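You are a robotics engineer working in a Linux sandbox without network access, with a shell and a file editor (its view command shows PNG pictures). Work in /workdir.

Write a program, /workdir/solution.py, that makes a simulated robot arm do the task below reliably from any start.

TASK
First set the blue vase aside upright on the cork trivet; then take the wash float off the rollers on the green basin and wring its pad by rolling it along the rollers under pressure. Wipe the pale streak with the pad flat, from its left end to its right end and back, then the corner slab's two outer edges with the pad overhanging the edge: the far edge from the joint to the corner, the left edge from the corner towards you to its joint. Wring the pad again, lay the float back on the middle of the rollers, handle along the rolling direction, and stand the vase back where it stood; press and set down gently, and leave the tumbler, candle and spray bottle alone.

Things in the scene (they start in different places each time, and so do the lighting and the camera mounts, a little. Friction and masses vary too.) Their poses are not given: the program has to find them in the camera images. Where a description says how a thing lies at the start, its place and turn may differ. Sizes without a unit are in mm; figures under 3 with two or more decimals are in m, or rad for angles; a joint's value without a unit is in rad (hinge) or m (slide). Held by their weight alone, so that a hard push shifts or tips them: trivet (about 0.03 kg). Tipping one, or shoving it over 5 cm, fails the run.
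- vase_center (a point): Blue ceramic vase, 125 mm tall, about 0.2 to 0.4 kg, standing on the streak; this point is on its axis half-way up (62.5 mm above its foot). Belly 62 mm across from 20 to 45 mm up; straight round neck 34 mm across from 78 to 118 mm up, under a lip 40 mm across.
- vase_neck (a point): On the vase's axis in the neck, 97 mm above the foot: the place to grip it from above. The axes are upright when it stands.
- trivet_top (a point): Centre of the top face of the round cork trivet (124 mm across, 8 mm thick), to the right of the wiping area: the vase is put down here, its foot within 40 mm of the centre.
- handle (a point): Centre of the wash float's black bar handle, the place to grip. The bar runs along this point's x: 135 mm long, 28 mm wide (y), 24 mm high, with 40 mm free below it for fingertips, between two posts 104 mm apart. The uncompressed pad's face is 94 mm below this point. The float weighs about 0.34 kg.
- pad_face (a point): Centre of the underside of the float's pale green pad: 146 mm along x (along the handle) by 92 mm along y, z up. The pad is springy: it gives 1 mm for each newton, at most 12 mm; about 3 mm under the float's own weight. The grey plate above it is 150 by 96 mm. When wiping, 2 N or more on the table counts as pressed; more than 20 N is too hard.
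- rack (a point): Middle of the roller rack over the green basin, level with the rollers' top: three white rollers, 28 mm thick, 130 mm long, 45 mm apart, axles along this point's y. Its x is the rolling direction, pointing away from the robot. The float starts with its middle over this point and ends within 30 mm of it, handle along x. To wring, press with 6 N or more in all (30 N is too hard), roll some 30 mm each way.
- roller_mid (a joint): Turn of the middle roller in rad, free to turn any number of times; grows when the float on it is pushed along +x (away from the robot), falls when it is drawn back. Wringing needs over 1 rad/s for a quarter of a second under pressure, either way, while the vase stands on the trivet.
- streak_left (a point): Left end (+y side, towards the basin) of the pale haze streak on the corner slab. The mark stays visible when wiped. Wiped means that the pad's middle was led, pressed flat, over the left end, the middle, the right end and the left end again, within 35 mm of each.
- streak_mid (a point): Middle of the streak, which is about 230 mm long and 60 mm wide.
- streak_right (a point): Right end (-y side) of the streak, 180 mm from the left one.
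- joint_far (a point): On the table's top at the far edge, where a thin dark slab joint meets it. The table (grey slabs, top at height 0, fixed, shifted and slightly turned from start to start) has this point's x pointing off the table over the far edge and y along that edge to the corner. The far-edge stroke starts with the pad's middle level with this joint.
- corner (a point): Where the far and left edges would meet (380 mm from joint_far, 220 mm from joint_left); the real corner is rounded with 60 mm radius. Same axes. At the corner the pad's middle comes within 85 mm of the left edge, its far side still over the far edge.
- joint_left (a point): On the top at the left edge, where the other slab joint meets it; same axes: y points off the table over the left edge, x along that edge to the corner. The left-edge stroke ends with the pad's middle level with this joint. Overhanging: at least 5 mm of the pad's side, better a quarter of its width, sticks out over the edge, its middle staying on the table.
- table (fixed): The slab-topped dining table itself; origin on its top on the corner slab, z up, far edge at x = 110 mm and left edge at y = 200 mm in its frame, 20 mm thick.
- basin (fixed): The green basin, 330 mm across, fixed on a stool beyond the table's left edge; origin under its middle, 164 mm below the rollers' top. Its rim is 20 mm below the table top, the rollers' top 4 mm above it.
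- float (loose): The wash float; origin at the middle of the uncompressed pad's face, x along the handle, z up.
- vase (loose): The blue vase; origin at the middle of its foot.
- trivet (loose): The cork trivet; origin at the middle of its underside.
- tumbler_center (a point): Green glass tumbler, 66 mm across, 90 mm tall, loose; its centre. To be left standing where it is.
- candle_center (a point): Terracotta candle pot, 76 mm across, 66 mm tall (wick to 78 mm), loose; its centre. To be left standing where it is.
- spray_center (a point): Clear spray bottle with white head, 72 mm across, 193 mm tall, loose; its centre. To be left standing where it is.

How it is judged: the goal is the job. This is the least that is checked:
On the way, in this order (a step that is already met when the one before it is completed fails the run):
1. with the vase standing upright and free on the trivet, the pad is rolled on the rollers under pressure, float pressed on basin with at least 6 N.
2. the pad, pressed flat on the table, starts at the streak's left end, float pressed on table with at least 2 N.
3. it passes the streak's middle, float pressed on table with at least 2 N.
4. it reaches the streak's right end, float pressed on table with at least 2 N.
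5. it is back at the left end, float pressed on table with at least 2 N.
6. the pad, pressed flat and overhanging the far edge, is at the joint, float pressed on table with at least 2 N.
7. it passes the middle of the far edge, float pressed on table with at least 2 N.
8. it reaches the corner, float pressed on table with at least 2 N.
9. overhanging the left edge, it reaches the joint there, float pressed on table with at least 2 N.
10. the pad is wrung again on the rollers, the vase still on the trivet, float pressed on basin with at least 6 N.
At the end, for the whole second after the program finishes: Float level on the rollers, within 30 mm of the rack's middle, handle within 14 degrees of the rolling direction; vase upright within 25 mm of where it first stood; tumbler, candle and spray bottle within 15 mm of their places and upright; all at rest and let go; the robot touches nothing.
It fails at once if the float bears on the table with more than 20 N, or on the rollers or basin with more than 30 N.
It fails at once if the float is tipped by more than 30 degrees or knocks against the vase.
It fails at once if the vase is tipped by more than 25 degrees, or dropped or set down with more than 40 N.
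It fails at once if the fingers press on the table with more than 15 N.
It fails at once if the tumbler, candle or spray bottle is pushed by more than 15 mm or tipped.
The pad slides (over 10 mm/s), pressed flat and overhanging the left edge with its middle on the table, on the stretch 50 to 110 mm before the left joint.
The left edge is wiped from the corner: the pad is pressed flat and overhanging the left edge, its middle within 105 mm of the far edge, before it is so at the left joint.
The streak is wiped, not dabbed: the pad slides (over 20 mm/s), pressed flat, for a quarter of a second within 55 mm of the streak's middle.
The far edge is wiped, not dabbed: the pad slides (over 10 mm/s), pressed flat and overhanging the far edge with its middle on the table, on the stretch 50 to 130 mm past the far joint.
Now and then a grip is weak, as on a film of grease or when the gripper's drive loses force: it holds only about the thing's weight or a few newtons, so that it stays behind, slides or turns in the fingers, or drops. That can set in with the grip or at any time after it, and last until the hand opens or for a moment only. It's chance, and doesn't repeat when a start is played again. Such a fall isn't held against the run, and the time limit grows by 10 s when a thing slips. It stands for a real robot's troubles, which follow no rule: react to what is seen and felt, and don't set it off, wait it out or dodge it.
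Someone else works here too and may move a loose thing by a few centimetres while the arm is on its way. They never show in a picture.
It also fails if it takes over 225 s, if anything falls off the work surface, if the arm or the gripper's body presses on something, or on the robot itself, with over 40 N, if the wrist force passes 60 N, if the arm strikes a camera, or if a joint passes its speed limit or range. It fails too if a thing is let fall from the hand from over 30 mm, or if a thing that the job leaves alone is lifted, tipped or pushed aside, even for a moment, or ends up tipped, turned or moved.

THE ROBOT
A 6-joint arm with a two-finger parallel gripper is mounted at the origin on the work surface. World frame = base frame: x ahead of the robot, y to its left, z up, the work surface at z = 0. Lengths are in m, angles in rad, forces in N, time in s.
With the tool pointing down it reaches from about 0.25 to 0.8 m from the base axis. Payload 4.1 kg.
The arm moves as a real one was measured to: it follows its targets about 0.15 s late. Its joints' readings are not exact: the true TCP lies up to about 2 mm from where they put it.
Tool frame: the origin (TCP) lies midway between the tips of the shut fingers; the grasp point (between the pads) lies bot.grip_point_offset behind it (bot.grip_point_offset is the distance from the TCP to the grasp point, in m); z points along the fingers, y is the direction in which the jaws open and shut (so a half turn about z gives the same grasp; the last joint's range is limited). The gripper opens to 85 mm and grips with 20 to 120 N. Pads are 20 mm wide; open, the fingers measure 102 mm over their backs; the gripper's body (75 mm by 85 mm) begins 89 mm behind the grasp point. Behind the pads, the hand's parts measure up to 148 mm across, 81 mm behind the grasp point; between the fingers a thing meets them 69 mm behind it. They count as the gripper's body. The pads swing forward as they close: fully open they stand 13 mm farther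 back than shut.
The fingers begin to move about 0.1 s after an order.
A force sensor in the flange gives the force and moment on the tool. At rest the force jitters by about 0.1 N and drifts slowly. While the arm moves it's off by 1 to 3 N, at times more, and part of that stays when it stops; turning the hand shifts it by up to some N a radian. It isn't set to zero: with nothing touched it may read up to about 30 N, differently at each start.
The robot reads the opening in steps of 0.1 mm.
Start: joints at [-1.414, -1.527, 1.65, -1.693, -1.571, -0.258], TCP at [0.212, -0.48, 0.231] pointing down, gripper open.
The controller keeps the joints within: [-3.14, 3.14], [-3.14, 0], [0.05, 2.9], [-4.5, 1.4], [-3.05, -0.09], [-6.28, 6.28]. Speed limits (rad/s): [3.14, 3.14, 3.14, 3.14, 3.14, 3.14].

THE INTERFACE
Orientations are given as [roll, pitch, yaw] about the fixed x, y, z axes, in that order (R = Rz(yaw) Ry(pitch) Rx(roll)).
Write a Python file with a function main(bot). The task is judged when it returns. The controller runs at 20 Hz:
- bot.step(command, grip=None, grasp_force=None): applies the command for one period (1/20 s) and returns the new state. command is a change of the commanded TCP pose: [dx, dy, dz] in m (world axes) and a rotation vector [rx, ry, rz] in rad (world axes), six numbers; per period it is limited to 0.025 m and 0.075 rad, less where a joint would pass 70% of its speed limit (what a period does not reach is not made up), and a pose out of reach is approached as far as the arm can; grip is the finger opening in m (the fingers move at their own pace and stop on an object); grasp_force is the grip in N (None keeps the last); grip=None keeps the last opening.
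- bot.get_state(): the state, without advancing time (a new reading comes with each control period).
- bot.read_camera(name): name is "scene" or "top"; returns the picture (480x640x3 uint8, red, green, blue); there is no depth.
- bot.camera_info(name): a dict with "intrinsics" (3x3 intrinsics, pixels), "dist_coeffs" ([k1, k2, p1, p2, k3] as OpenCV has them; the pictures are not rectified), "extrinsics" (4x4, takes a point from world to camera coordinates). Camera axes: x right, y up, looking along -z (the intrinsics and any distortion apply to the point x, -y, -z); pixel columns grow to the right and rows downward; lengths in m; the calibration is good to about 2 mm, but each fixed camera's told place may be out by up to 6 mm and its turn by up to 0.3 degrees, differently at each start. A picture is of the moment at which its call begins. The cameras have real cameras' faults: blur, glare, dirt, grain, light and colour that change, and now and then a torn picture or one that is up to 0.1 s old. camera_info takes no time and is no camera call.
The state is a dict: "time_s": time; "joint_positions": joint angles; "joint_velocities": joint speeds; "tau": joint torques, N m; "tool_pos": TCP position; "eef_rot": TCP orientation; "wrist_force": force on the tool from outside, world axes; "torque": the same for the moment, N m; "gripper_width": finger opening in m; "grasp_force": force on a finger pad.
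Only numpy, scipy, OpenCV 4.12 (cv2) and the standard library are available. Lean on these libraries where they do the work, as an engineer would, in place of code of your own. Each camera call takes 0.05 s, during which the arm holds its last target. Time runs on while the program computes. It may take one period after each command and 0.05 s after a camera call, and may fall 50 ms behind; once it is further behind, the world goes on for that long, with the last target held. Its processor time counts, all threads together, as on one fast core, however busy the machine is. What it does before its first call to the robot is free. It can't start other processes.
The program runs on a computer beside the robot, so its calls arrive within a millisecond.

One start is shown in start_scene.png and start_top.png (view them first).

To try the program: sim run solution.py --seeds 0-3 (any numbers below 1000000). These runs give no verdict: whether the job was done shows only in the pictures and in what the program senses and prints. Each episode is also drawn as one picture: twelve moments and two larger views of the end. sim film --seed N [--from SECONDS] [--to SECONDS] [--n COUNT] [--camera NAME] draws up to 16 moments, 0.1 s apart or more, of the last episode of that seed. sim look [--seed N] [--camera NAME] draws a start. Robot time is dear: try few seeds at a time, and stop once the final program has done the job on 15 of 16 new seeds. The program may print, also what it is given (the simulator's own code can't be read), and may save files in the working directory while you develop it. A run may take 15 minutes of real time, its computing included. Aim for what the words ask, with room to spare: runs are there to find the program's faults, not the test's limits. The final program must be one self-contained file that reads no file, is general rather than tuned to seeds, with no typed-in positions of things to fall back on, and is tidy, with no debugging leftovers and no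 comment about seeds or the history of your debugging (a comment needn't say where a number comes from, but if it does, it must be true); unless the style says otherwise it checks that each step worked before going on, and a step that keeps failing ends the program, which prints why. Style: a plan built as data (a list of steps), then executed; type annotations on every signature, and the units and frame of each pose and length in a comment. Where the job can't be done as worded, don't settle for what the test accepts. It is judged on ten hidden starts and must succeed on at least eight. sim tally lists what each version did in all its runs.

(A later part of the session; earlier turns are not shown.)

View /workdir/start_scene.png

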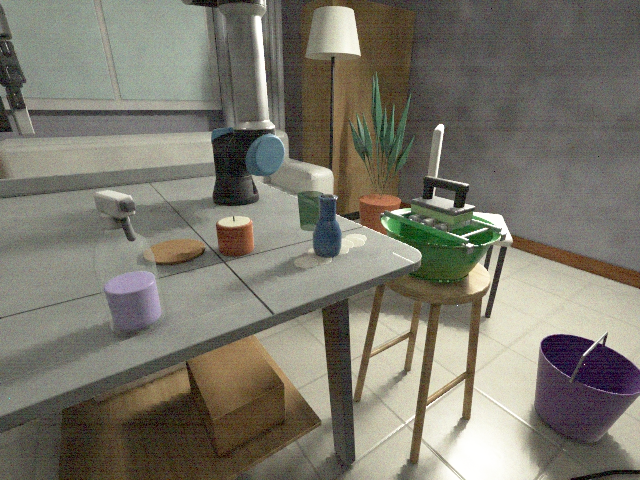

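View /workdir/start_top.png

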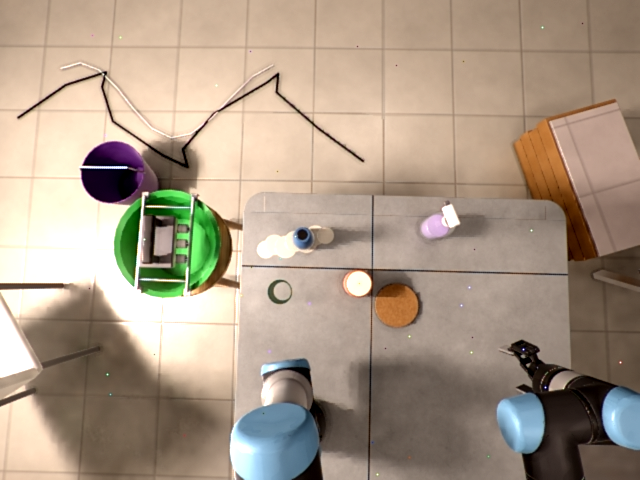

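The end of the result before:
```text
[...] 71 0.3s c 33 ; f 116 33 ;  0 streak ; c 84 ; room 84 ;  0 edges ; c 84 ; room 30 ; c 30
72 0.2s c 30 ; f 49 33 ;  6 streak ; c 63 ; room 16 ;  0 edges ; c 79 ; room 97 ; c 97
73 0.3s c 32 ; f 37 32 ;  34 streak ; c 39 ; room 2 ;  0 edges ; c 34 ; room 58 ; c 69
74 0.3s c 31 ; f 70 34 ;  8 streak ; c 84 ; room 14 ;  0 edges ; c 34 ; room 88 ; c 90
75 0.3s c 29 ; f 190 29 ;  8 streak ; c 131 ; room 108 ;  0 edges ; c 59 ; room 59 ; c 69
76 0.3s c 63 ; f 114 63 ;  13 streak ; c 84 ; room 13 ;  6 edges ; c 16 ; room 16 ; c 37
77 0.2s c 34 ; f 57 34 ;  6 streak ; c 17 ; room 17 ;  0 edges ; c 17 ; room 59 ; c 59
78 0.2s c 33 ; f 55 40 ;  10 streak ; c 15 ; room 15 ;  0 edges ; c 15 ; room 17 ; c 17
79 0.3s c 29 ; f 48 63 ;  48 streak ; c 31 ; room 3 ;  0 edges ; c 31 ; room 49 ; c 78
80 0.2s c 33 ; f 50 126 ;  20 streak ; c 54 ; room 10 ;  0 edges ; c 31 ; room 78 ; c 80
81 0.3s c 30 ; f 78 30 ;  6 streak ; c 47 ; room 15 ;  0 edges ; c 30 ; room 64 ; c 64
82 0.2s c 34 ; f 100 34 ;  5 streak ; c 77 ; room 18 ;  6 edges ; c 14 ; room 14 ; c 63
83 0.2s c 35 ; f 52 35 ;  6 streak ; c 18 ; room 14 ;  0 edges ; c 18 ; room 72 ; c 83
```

```bash
cd /workdir/dev; export OMP_NUM_THREADS=1 OPENBLAS_NUM_THREADS=1; python3 offplan.py 26 40 54 60 62 63 73 79 50 11 42 52 >/dev/null; cat > /tmp/v2.py <<'E'
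import sys;sys.path.insert(0,'/workdir/dev')
from off import *
R=pickle.load(open('/tmp/R.pk','rb'));ims=[]
for i in map(int,sys.argv[1:]):
    V=[replace(v,camera=c) for v,c in zip(views(i),R[i][4])];ims.append(draw(V,R[i][0]))
cv2.imwrite('/tmp/a.png',np.vstack(ims))
E
python3 /tmp/v2.py 31 40 42 29 43 67
```

View /tmp/a.png

View /tmp/b.png

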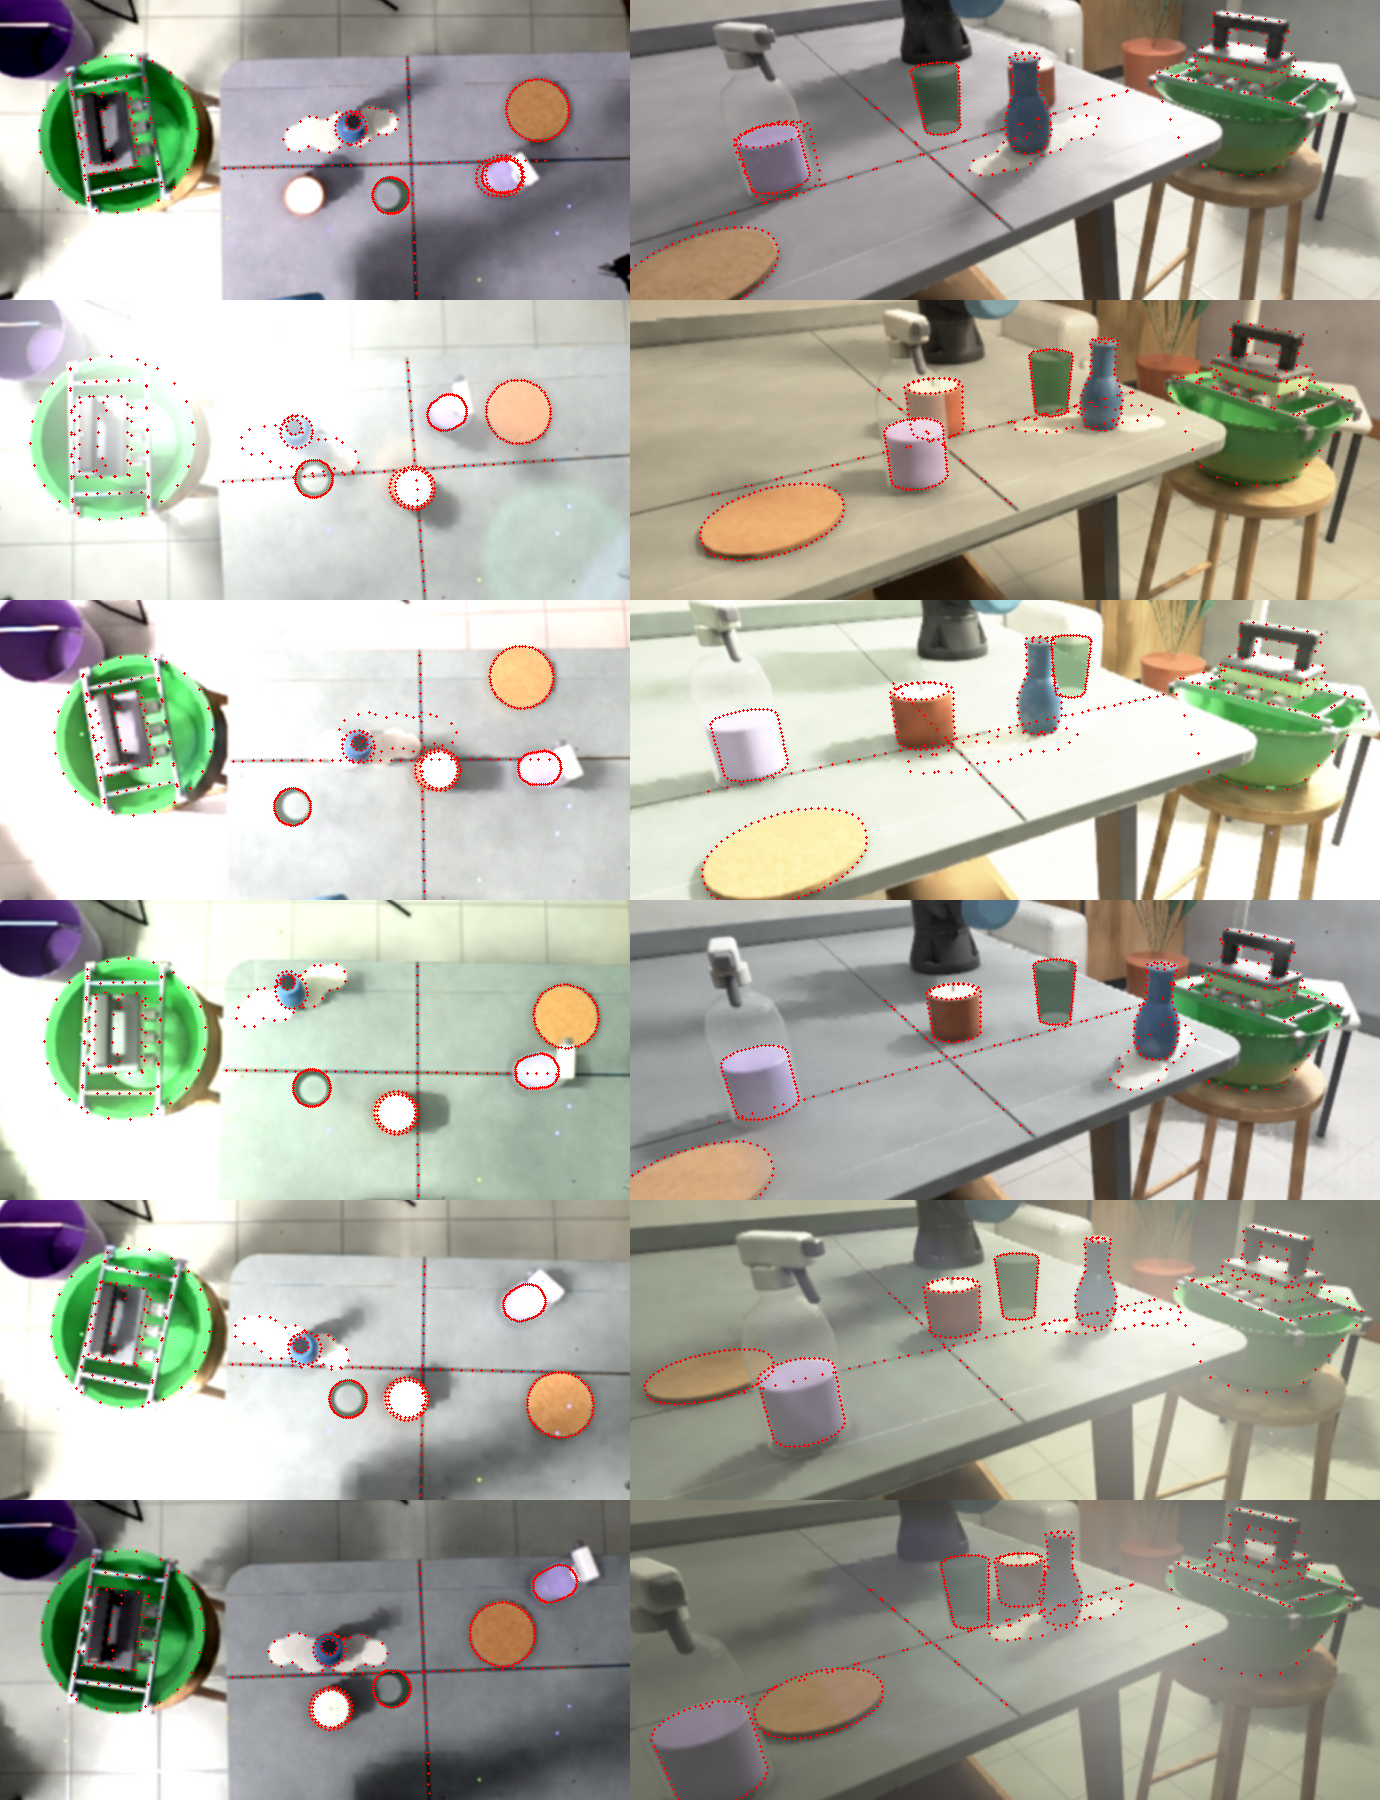

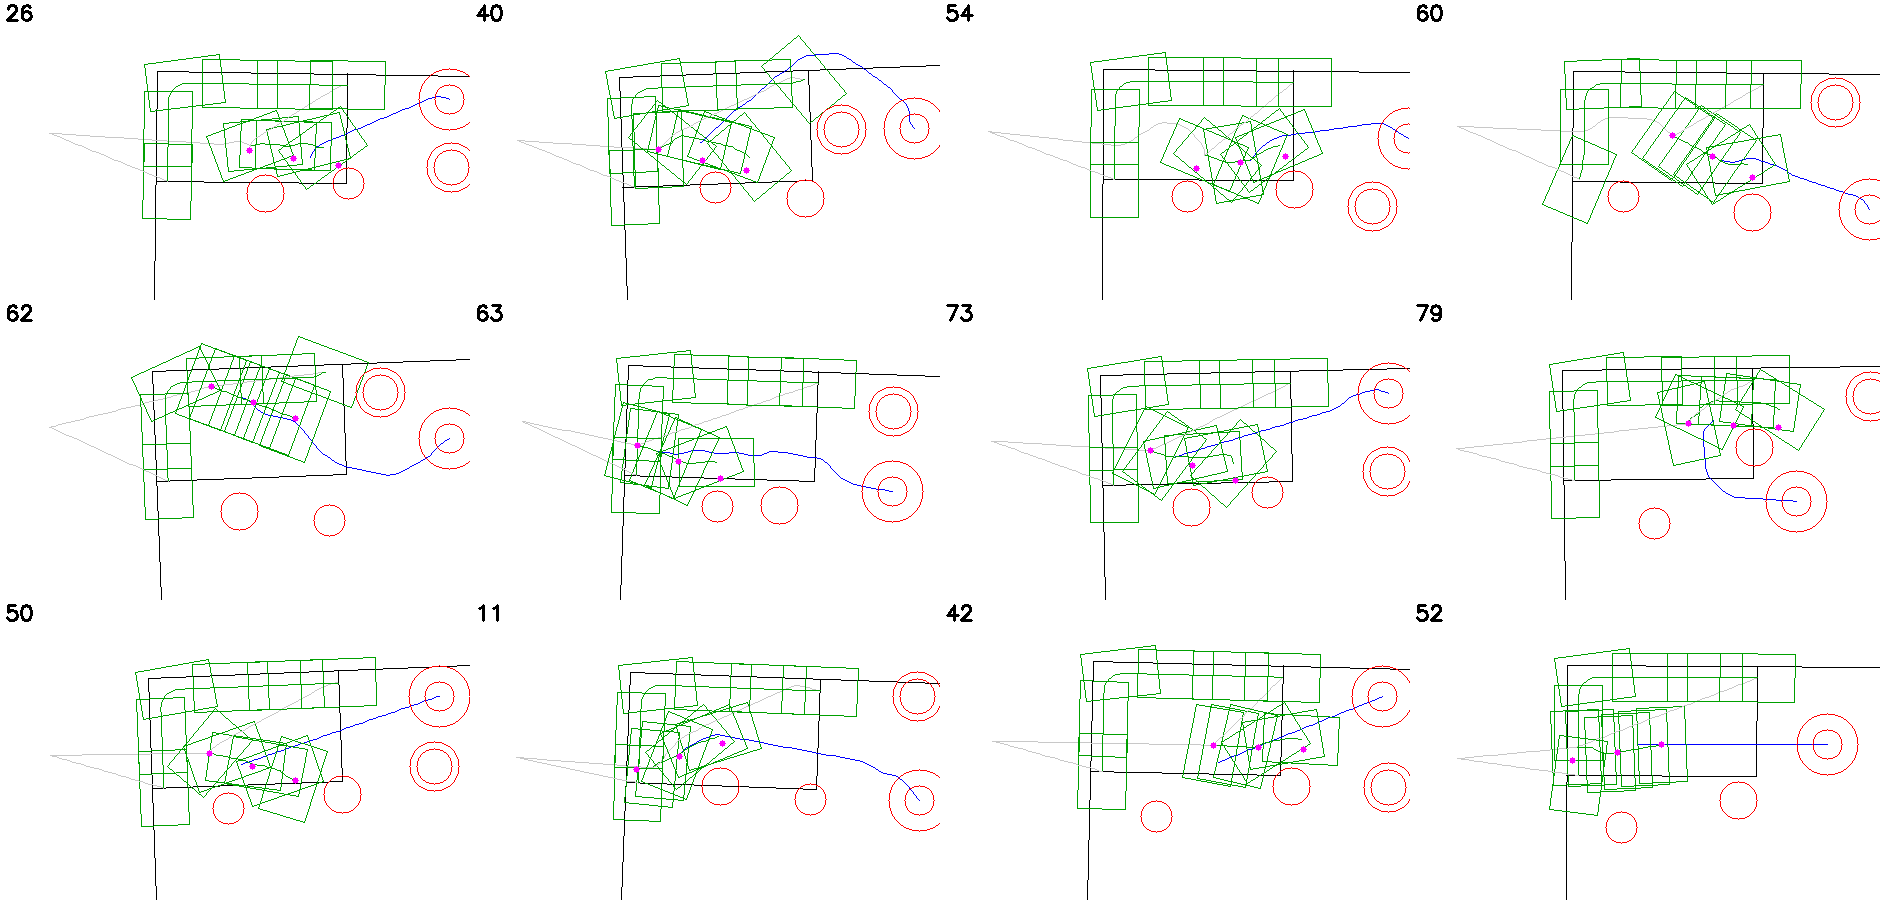

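```bash
cd /workdir; cat > /tmp/v.py <<'E'
import sys;sys.path.insert(0,'/workdir/dev')
from rl import *
rows=[]
for a in('4569143','4279666','4588081'):
    D=load(a)
    for cam in('top','scene'):
        s=[x for x in D['shots'] if x['cam']==cam and x['by']!='check_grip'];s=[s[k] for k in (0,1,2,4,5,7,9,12,len(s)-1)]
        rows.append(np.hstack([cv2.putText(cv2.resize(x['img'][100:400,130:480,::-1],(210,180),interpolation=cv2.INTER_AREA),'%.0f'%x['t'],(3,15),0,.5,(0,0,255),2) for x in s]))
cv2.imwrite('/tmp/a.png',np.vstack(rows))
E
python3 /tmp/v.py
```

View /tmp/a.png

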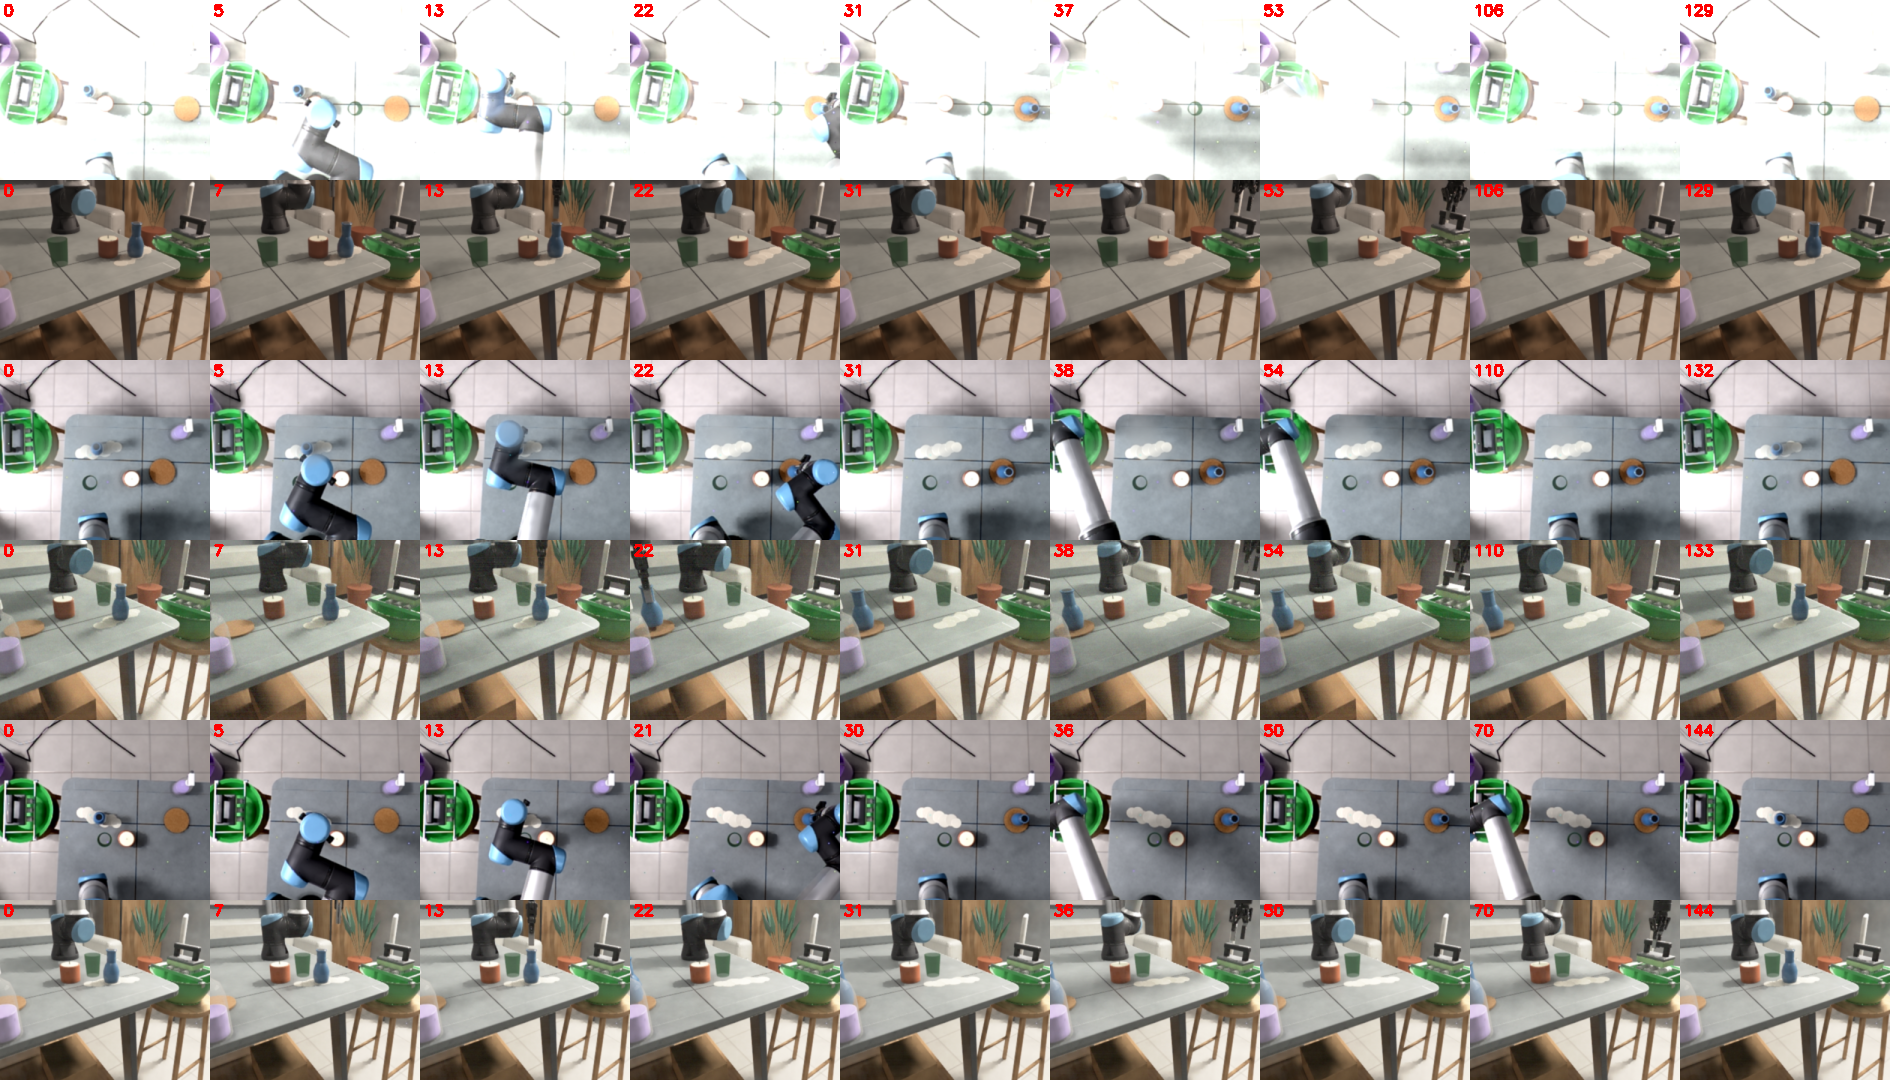

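```bash
cd /workdir; PYTHONPATH=dev python3 - <<'E'
from ed import R
R('''    camera: Camera
    image: Array

''','''    camera: Camera
    image: Array
    half_contrast: float = 0.12  # an edge with this contrast scores one half

''')
R("(np.abs(contrast) + 0.12)","(np.abs(contrast) + self.half_contrast)")
R('''           slack: int = 1) -> Array:
    """The best-matching pose within reach = (x [m], y [m], yaw [rad]) of a centre pose, along
    the thing's own axes. The views may disagree within a window of `slack` grid cells."""''',
'''           slack: int = 1, taken: Sequence[Array] = ()) -> Array:
    """The best-matching pose within reach = (x [m], y [m], yaw [rad]) of a centre pose, along
    the thing's own axes, and not on a `taken` pose. The views may disagree within a window of
    `slack` grid cells."""''')
R('''        if total.max() > best_score:''','''        for other in taken:
            total[apart(poses, other) < LEAST_APART] = -np.inf
        if total.max() > best_score:''')
R('''LEAST_MATCH = 0.15 ''','''LEAST_APART = 0.055  # [m] between the axes of two things that stand on the table
LEAST_MATCH = 0.15 ''')
R('''    def find(name: str, centre: Array, reach: Sequence[float]) -> None:
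        poses[name] = refine(views, name, search(views, MODELS[name], centre, reach, slack))
''','''    def find(name: str, centre: Array, reach: Sequence[float], taken: Sequence[Array] = ()) -> None:
        poses[name] = refine(views, name, search(views, MODELS[name], centre, reach, slack, taken))
''')
R('''    for name in ROUND:
        find(name, by_table(FAR_EDGE - 0.26, LEFT_EDGE - 0.41, 0), (0.25, 0.40, 0))
''','''    table_top = by_table(FAR_EDGE - 0.26, LEFT_EDGE - 0.41, 0), (0.25, 0.40, 0)
    for name in ROUND:
        find(name, *table_top)
    taken: list[Array] = []  # where two things claim one place, the better match keeps it
    for name in sorted(ROUND, key=lambda n: -sum(v.scores(MODELS[n], poses[n]) for v in views)):
        if any(apart(poses[name], other) < LEAST_APART for other in taken):
            find(name, *table_top, taken)
        taken.append(poses[name])
''')
E
cat > /tmp/v.py <<'E'
import sys;sys.path.insert(0,'/workdir/dev')
from off import *
import solution as S
R=pickle.load(open('/tmp/R.pk','rb'))
def run(i):
    Q=R[i][0];V=[replace(v,camera=c) for v,c in zip(views(i),R[i][4])];o=[];ims=[]
    for tint in(CREAM,(.3,.4,.3),(1,.5,-1.5)):
      S.MODELS['streak']=[replace(p,tint=tint) for p in MODELS['streak']]
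      for h in(.12,.04,.012):
        W=[replace(v,half_contrast=h) for v in V]
        p=refine(W,'streak',search(W,MODELS['streak'],np.r_[Q['vase'][:3],Q['table'][3]],(.025,.1,.8)))
        o.append('%4.0f,%4.0f,%3.0f %.2f %.2f'%(*(p-Q['vase'])[:2]*1e3,np.degrees(p[3]),*[v.scores(MODELS['streak'],p) for v in W]))
    return str(i)+'\n  '+'\n  '.join(' | '.join(o[k:k+3]) for k in(0,3,6))
print('\n'.join(Pool(4).map(run,[40,42,29,43,81,11,9,27,6,1,22,36])))
ims=[]
sys.path.insert(0,'/workdir/dev');import common
for i in(40,42):
    t,s=common.load(i);x,y=R[i][0]['vase'][:2]
    ims.append(np.hstack([np.clip((c.ortho(0,x-.15,x+.15,y-.2,y+.2,.0005).astype(float)-150)*2.4,0,255) for c in(t,s)]))
cv2.imwrite('/tmp/a.png',np.vstack(ims)[...,::-1])
E
export OMP_NUM_THREADS=1 OPENBLAS_NUM_THREADS=1; python3 /tmp/v.py
```

View /tmp/a.png

```text
40
   -35,  -4,-13 0.12 0.20 |  -35,  -4,-13 0.18 0.31 |  -35,  -5,-12 0.21 0.42
    49, 102,-34 0.01 0.26 |   46, 104,-37 0.06 0.37 |   45, 103,-37 0.10 0.52
   -26, -74,-43 0.02 0.11 |  -28, -72,-41 0.05 0.19 |  -40, -92,-33 0.21 0.20
42
    29, -80, -3 0.08 0.15 |    1, -62, 21 0.29 0.10 |    0,  -8, -1 0.43 0.20
   -37,  -9,-30 0.19 0.09 |  -38,  -6,-31 0.26 0.22 |  -37,  -3,-30 0.34 0.41
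   -35,-100,-31 0.13 0.24 |  -19,-103,-22 0.31 0.26 |  -31, -85,-35 0.34 0.51
29
    -0,   2, 25 0.24 0.29 |   -0,   2, 24 0.40 0.44 |    0,   0, 24 0.55 0.52
     0,   2, 25 0.32 0.24 |    0,   2, 25 0.47 0.35 |    1,   1, 25 0.61 0.38
    71,  24,-46 0.07 0.20 |   -0,   9,  8 0.11 0.24 |    2,   7,  7 0.15 0.38
43
    11,  28,-17 0.30 0.14 |   12,  29,-18 0.48 0.26 |   11,  29,-18 0.65 0.41
    12,  30,-18 0.41 0.20 |   11,  30,-17 0.63 0.38 |   12,  31,-17 0.79 0.57
    -1, 101, 16 0.19 0.01 |  -26, -78,-30 0.22 0.06 |  -55, -95,-46 0.28 0.25
81
    -7, -28,  3 0.32 0.28 |   -7, -28,  3 0.53 0.47 |   -8, -25,  4 0.68 0.65
    -9, -27,  5 0.34 0.32 |   -8, -27,  4 0.55 0.47 |   -8, -27,  4 0.72 0.57
    -8,  77, 27 0.14 0.04 |  -11,  71, 24 0.19 0.11 |   -8, -37, 12 0.28 0.19
11
    -1,  -2, 17 0.00 0.44 |   -0,  -2, 17 0.02 0.62 |    0,  -4, 17 0.04 0.74
    -1,  -2, 17 0.04 0.42 |   -1,  -3, 17 0.05 0.59 |   -1,  -3, 18 0.07 0.70
   -31, -67,-43 0.11 0.10 |  -31, -67,-44 0.19 0.18 |  -32, -73,-42 0.31 0.24
9
     2, -19,  1 0.11 0.44 |    2, -18,  1 0.15 0.68 |    1, -18,  0 0.17 0.85
     2, -19,  0 0.13 0.52 |    2, -19,  0 0.17 0.74 |    2, -20, -0 0.20 0.87
   -21, -81,-38 0.10 0.11 |  -22, -81,-38 0.15 0.17 |  -15, -47,-41 0.08 0.40
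27
    13,  42,-14 0.32 0.44 |   12,  42,-14 0.45 0.65 |   12,  42,-14 0.54 0.81
    13,  42,-13 0.36 0.46 |   13,  42,-13 0.50 0.62 |   12,  42,-13 0.59 0.71
    68,  29,-38 0.09 0.15 |   59,  30,-44 0.13 0.25 |   -6,  42,  4 0.24 0.30
6
    -1,  30, 12 0.37 0.30 |   -1,  30, 11 0.49 0.47 |   -1,  30, 11 0.56 0.63
    -1,  30, 12 0.40 0.31 |   -1,  30, 11 0.50 0.48 |   -0,  29, 11 0.57 0.62
   -24, -83,-36 0.20 0.10 |   -1,  26, 16 0.29 0.22 |    1,  24, 16 0.45 0.33
1
    -5,  -6,  9 0.43 0.35 |   -5,  -6,  9 0.58 0.52 |   -6,  -6, 10 0.68 0.64
    -6,  -6,  9 0.40 0.31 |   -6,  -6,  9 0.53 0.47 |   -5,  -6,  9 0.62 0.59
    -4,  -7, 10 0.28 0.22 |   -4,  -8, 10 0.48 0.38 |   -4,  -9, 11 0.64 0.55
22
    -4,  38,  7 0.63 0.16 |   -4,  38,  7 0.77 0.24 |   -3,  37,  6 0.83 0.30
    -5,  39,  7 0.63 0.20 |   -6,  38,  7 0.77 0.34 |   -6,  38,  7 0.84 0.50
    -1,  35,  5 0.29 0.07 |   -0,  35,  4 0.47 0.16 |    0,  35,  3 0.63 0.27
36
     6, -29,  6 0.40 0.34 |    5, -29,  7 0.56 0.52 |    5, -29,  7 0.66 0.65
   -32,  -2,-18 0.28 0.23 |  -32,  -2,-17 0.36 0.37 |  -33,  -1,-17 0.43 0.51
     6, -31,  7 0.25 0.30 |    5, -29,  8 0.45 0.52 |    5, -29,  8 0.62 0.74
[ WARN:0@6.902] global loadsave.cpp:1063 imwrite_ Unsupported depth image for selected encoder is fallbacked to CV_8U.
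```

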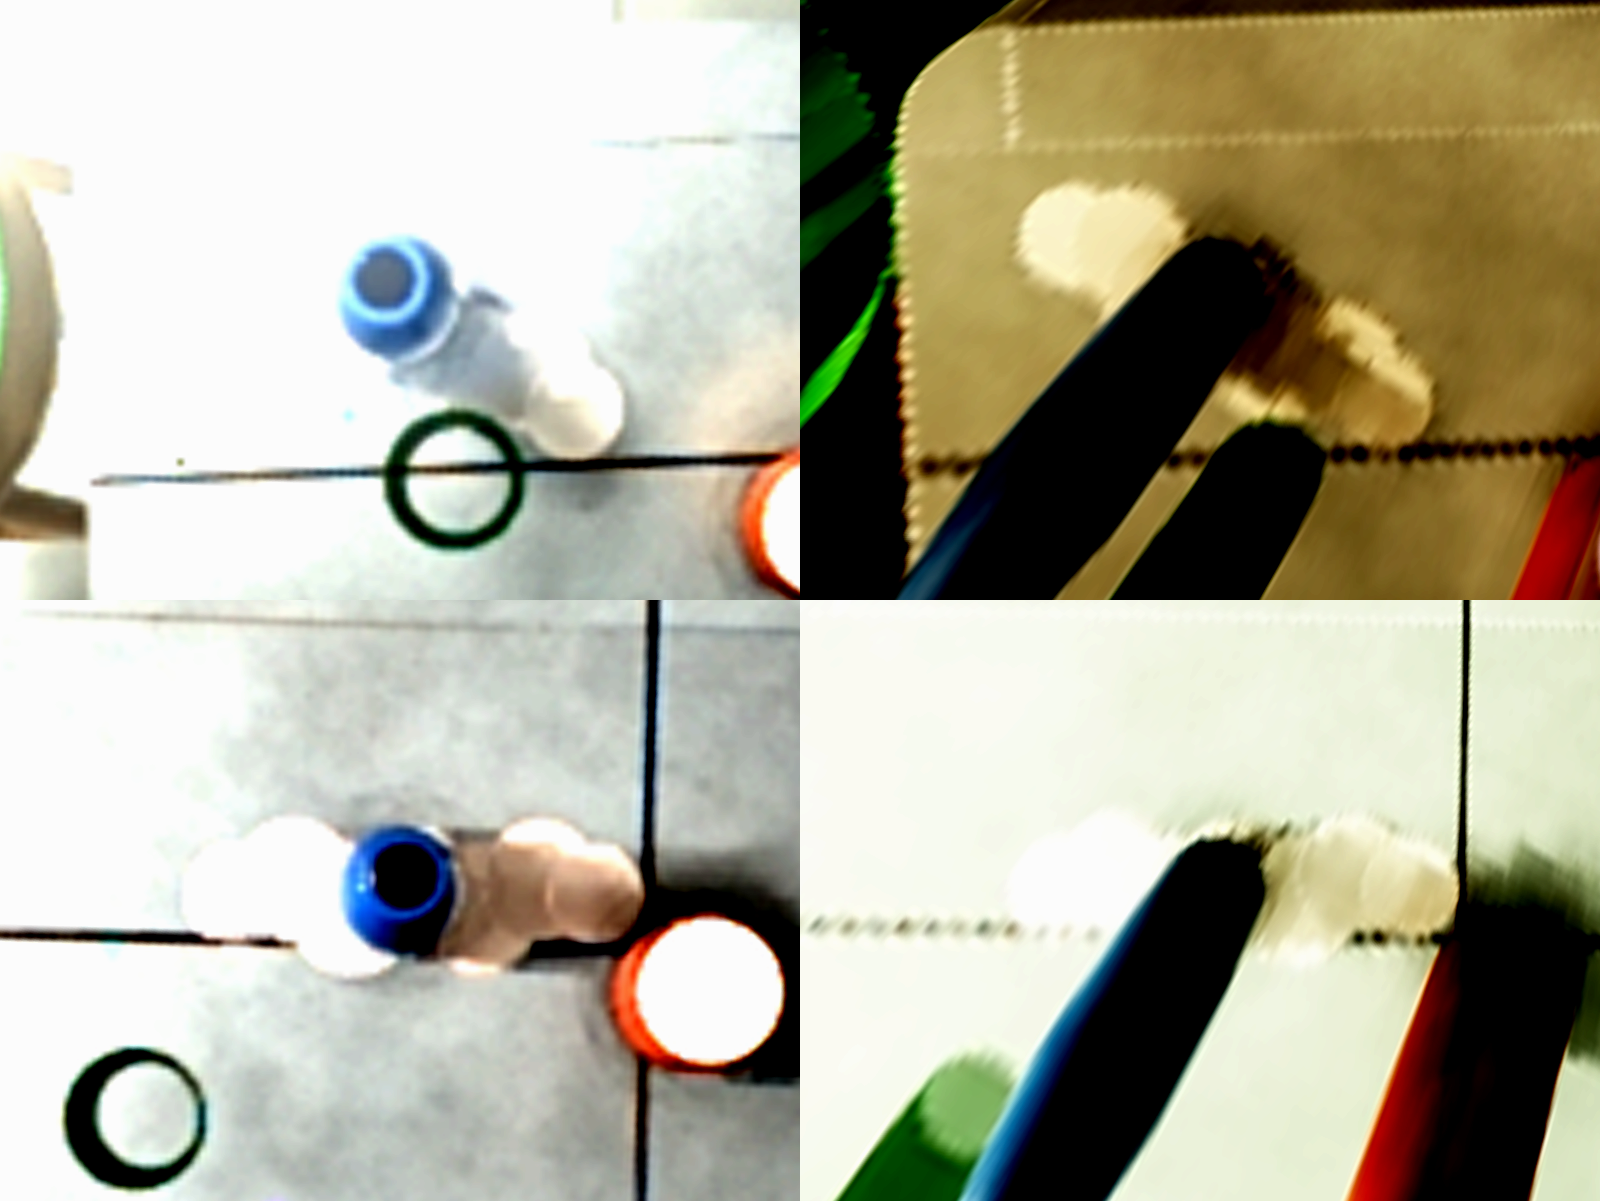

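```bash
cd /workdir; cat > /tmp/v.py <<'E'
import sys;sys.path.insert(0,'/workdir/dev')
from off import *
from rl import crop
R=pickle.load(open('/tmp/R.pk','rb'))
ids=list(range(0,84,2))
VS={i:[replace(v,camera=c) for v,c in zip(views(i),R[i][4])] for i in ids}
def f(p): return [prism(PALE,p[1]-p[0],(p[2],p[4]),(p[3],p[4]),at=((p[0]+p[1])/2,0)),prism(DARK,p[5],(p[6],p[8]),(p[7],p[8]),at=(p[1]+p[5]/2,0))]
p=np.array([-.022,.04,.168,.193,.028,.012,.172,.19,.018])
yaws=span(np.pi,np.pi/18)[:-1]
for it in range(3):
    P={};SC={}
    for i in ids:
        ps=R[i][0]['spray']*[1,1,1,0]+np.outer(yaws,YAW);s=[sum(v.scores(f(p),q) for v in VS[i]) for q in ps];P[i]=ps[np.argmax(s)];SC[i]=np.array(s)
    sc=lambda p:np.mean([v.scores(f(p),P[i]) for i in ids for v in VS[i]]);s=sc(p)
    for k in range(len(p)):
        for d in(.003,-.003,.001,-.001):
            q=p.copy();q[k]+=d;t=sc(q)
            if t>s:p,s=q,t
    print((p*1e3).round(),s)
print([(i,int(np.degrees(P[i][3])),round(SC[i].max(),2),round(SC[i][np.abs(yaws-P[i][3])>.7].max(),2)) for i in ids])
sel=[0,4,16,18,22,40,42,62]
cv2.imwrite('/tmp/a.png',np.vstack([np.hstack([crop(VS[i][k],P[i][:3]+[0,0,.16],(30,55)[k],[(f(p),P[i],(255,0,0))],230) for i in sel]) for k in(0,1)]))
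E
export OMP_NUM_THREADS=1 OPENBLAS_NUM_THREADS=1; python3 /tmp/v.py | sed 's/np.float64//g'
```

View /tmp/a.png

```text
[-18.  36. 172. 192.  24.   8. 176. 187.  14.] 0.38623443
[-18.  38. 171. 192.  21.   8. 176. 187.  14.] 0.4554132
[-19.  38. 170. 193.  19.   8. 176. 187.  15.] 0.47090617
[(0, -20, np.float32(0.77), np.float32(0.35)), (2, 0, np.float32(0.9), np.float32(0.4)), (4, 29, np.float32(0.97), np.float32(0.35)), (6, 29, np.float32(0.65), np.float32(0.29)), (8, -20, np.float32(0.93), np.float32(0.55)), (10, -29, np.float32(1.07), np.float32(0.55)), (12, 10, np.float32(1.11), np.float32(0.38)), (14, 20, np.float32(0.96), np.float32(0.32)), (16, 20, np.float32(1.02), np.float32(0.57)), (18, 0, np.float32(0.56), np.float32(0.34)), (20, -10, np.float32(0.94), np.float32(0.44)), (22, -10, np.float32(0.92), np.float32(0.4)), (24, -40, np.float32(1.01), np.float32(0.67)), (26, 10, np.float32(1.01), np.float32(0.34)), (28, 20, np.float32(0.96), np.float32(0.39)), (30, 29, np.float32(1.04), np.float32(0.4)), (32, 29, np.float32(0.96), np.float32(0.4)), (34, 0, np.float32(0.81), np.float32(0.23)), (36, -29, np.float32(1.16), np.float32(0.71)), (38, -29, np.float32(1.11), np.float32(0.56)), (40, 10, np.float32(0.77), np.float32(0.25)), (42, 10, np.float32(0.58), np.float32(0.19)), (44, 0, np.float32(0.88), np.float32(0.29)), (46, 0, np.float32(1.05), np.float32(0.27)), (48, 40, np.float32(0.95), np.float32(0.49)), (50, 10, np.float32(0.69), np.float32(0.31)), (52, -29, np.float32(0.57), np.float32(0.3)), (54, 20, np.float32(0.81), np.float32(0.36)), (56, -10, np.float32(0.97), np.float32(0.51)), (58, 10, np.float32(0.92), np.float32(0.47)), (60, -10, np.float32(0.83), np.float32(0.37)), (62, 0, np.float32(0.96), np.float32(0.58)), (64, 20, np.float32(1.0), np.float32(0.48)), (66, 20, np.float32(0.96), np.float32(0.29)), (68, -29, np.float32(1.06), np.float32(0.61)), (70, -40, np.float32(0.96), np.float32(0.7)), (72, 0, np.float32(0.85), np.float32(0.38)), (74, 20,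 np.float32(0.82), np.float32(0.28)), (76, -20, np.float32(1.02), np.float32(0.43)), (78, 10, np.float32(0.93), np.float32(0.35)), (80, -10, np.float32(1.03), np.float32(0.35)), (82, -10, np.float32(1.01), np.float32(0.42))]
```

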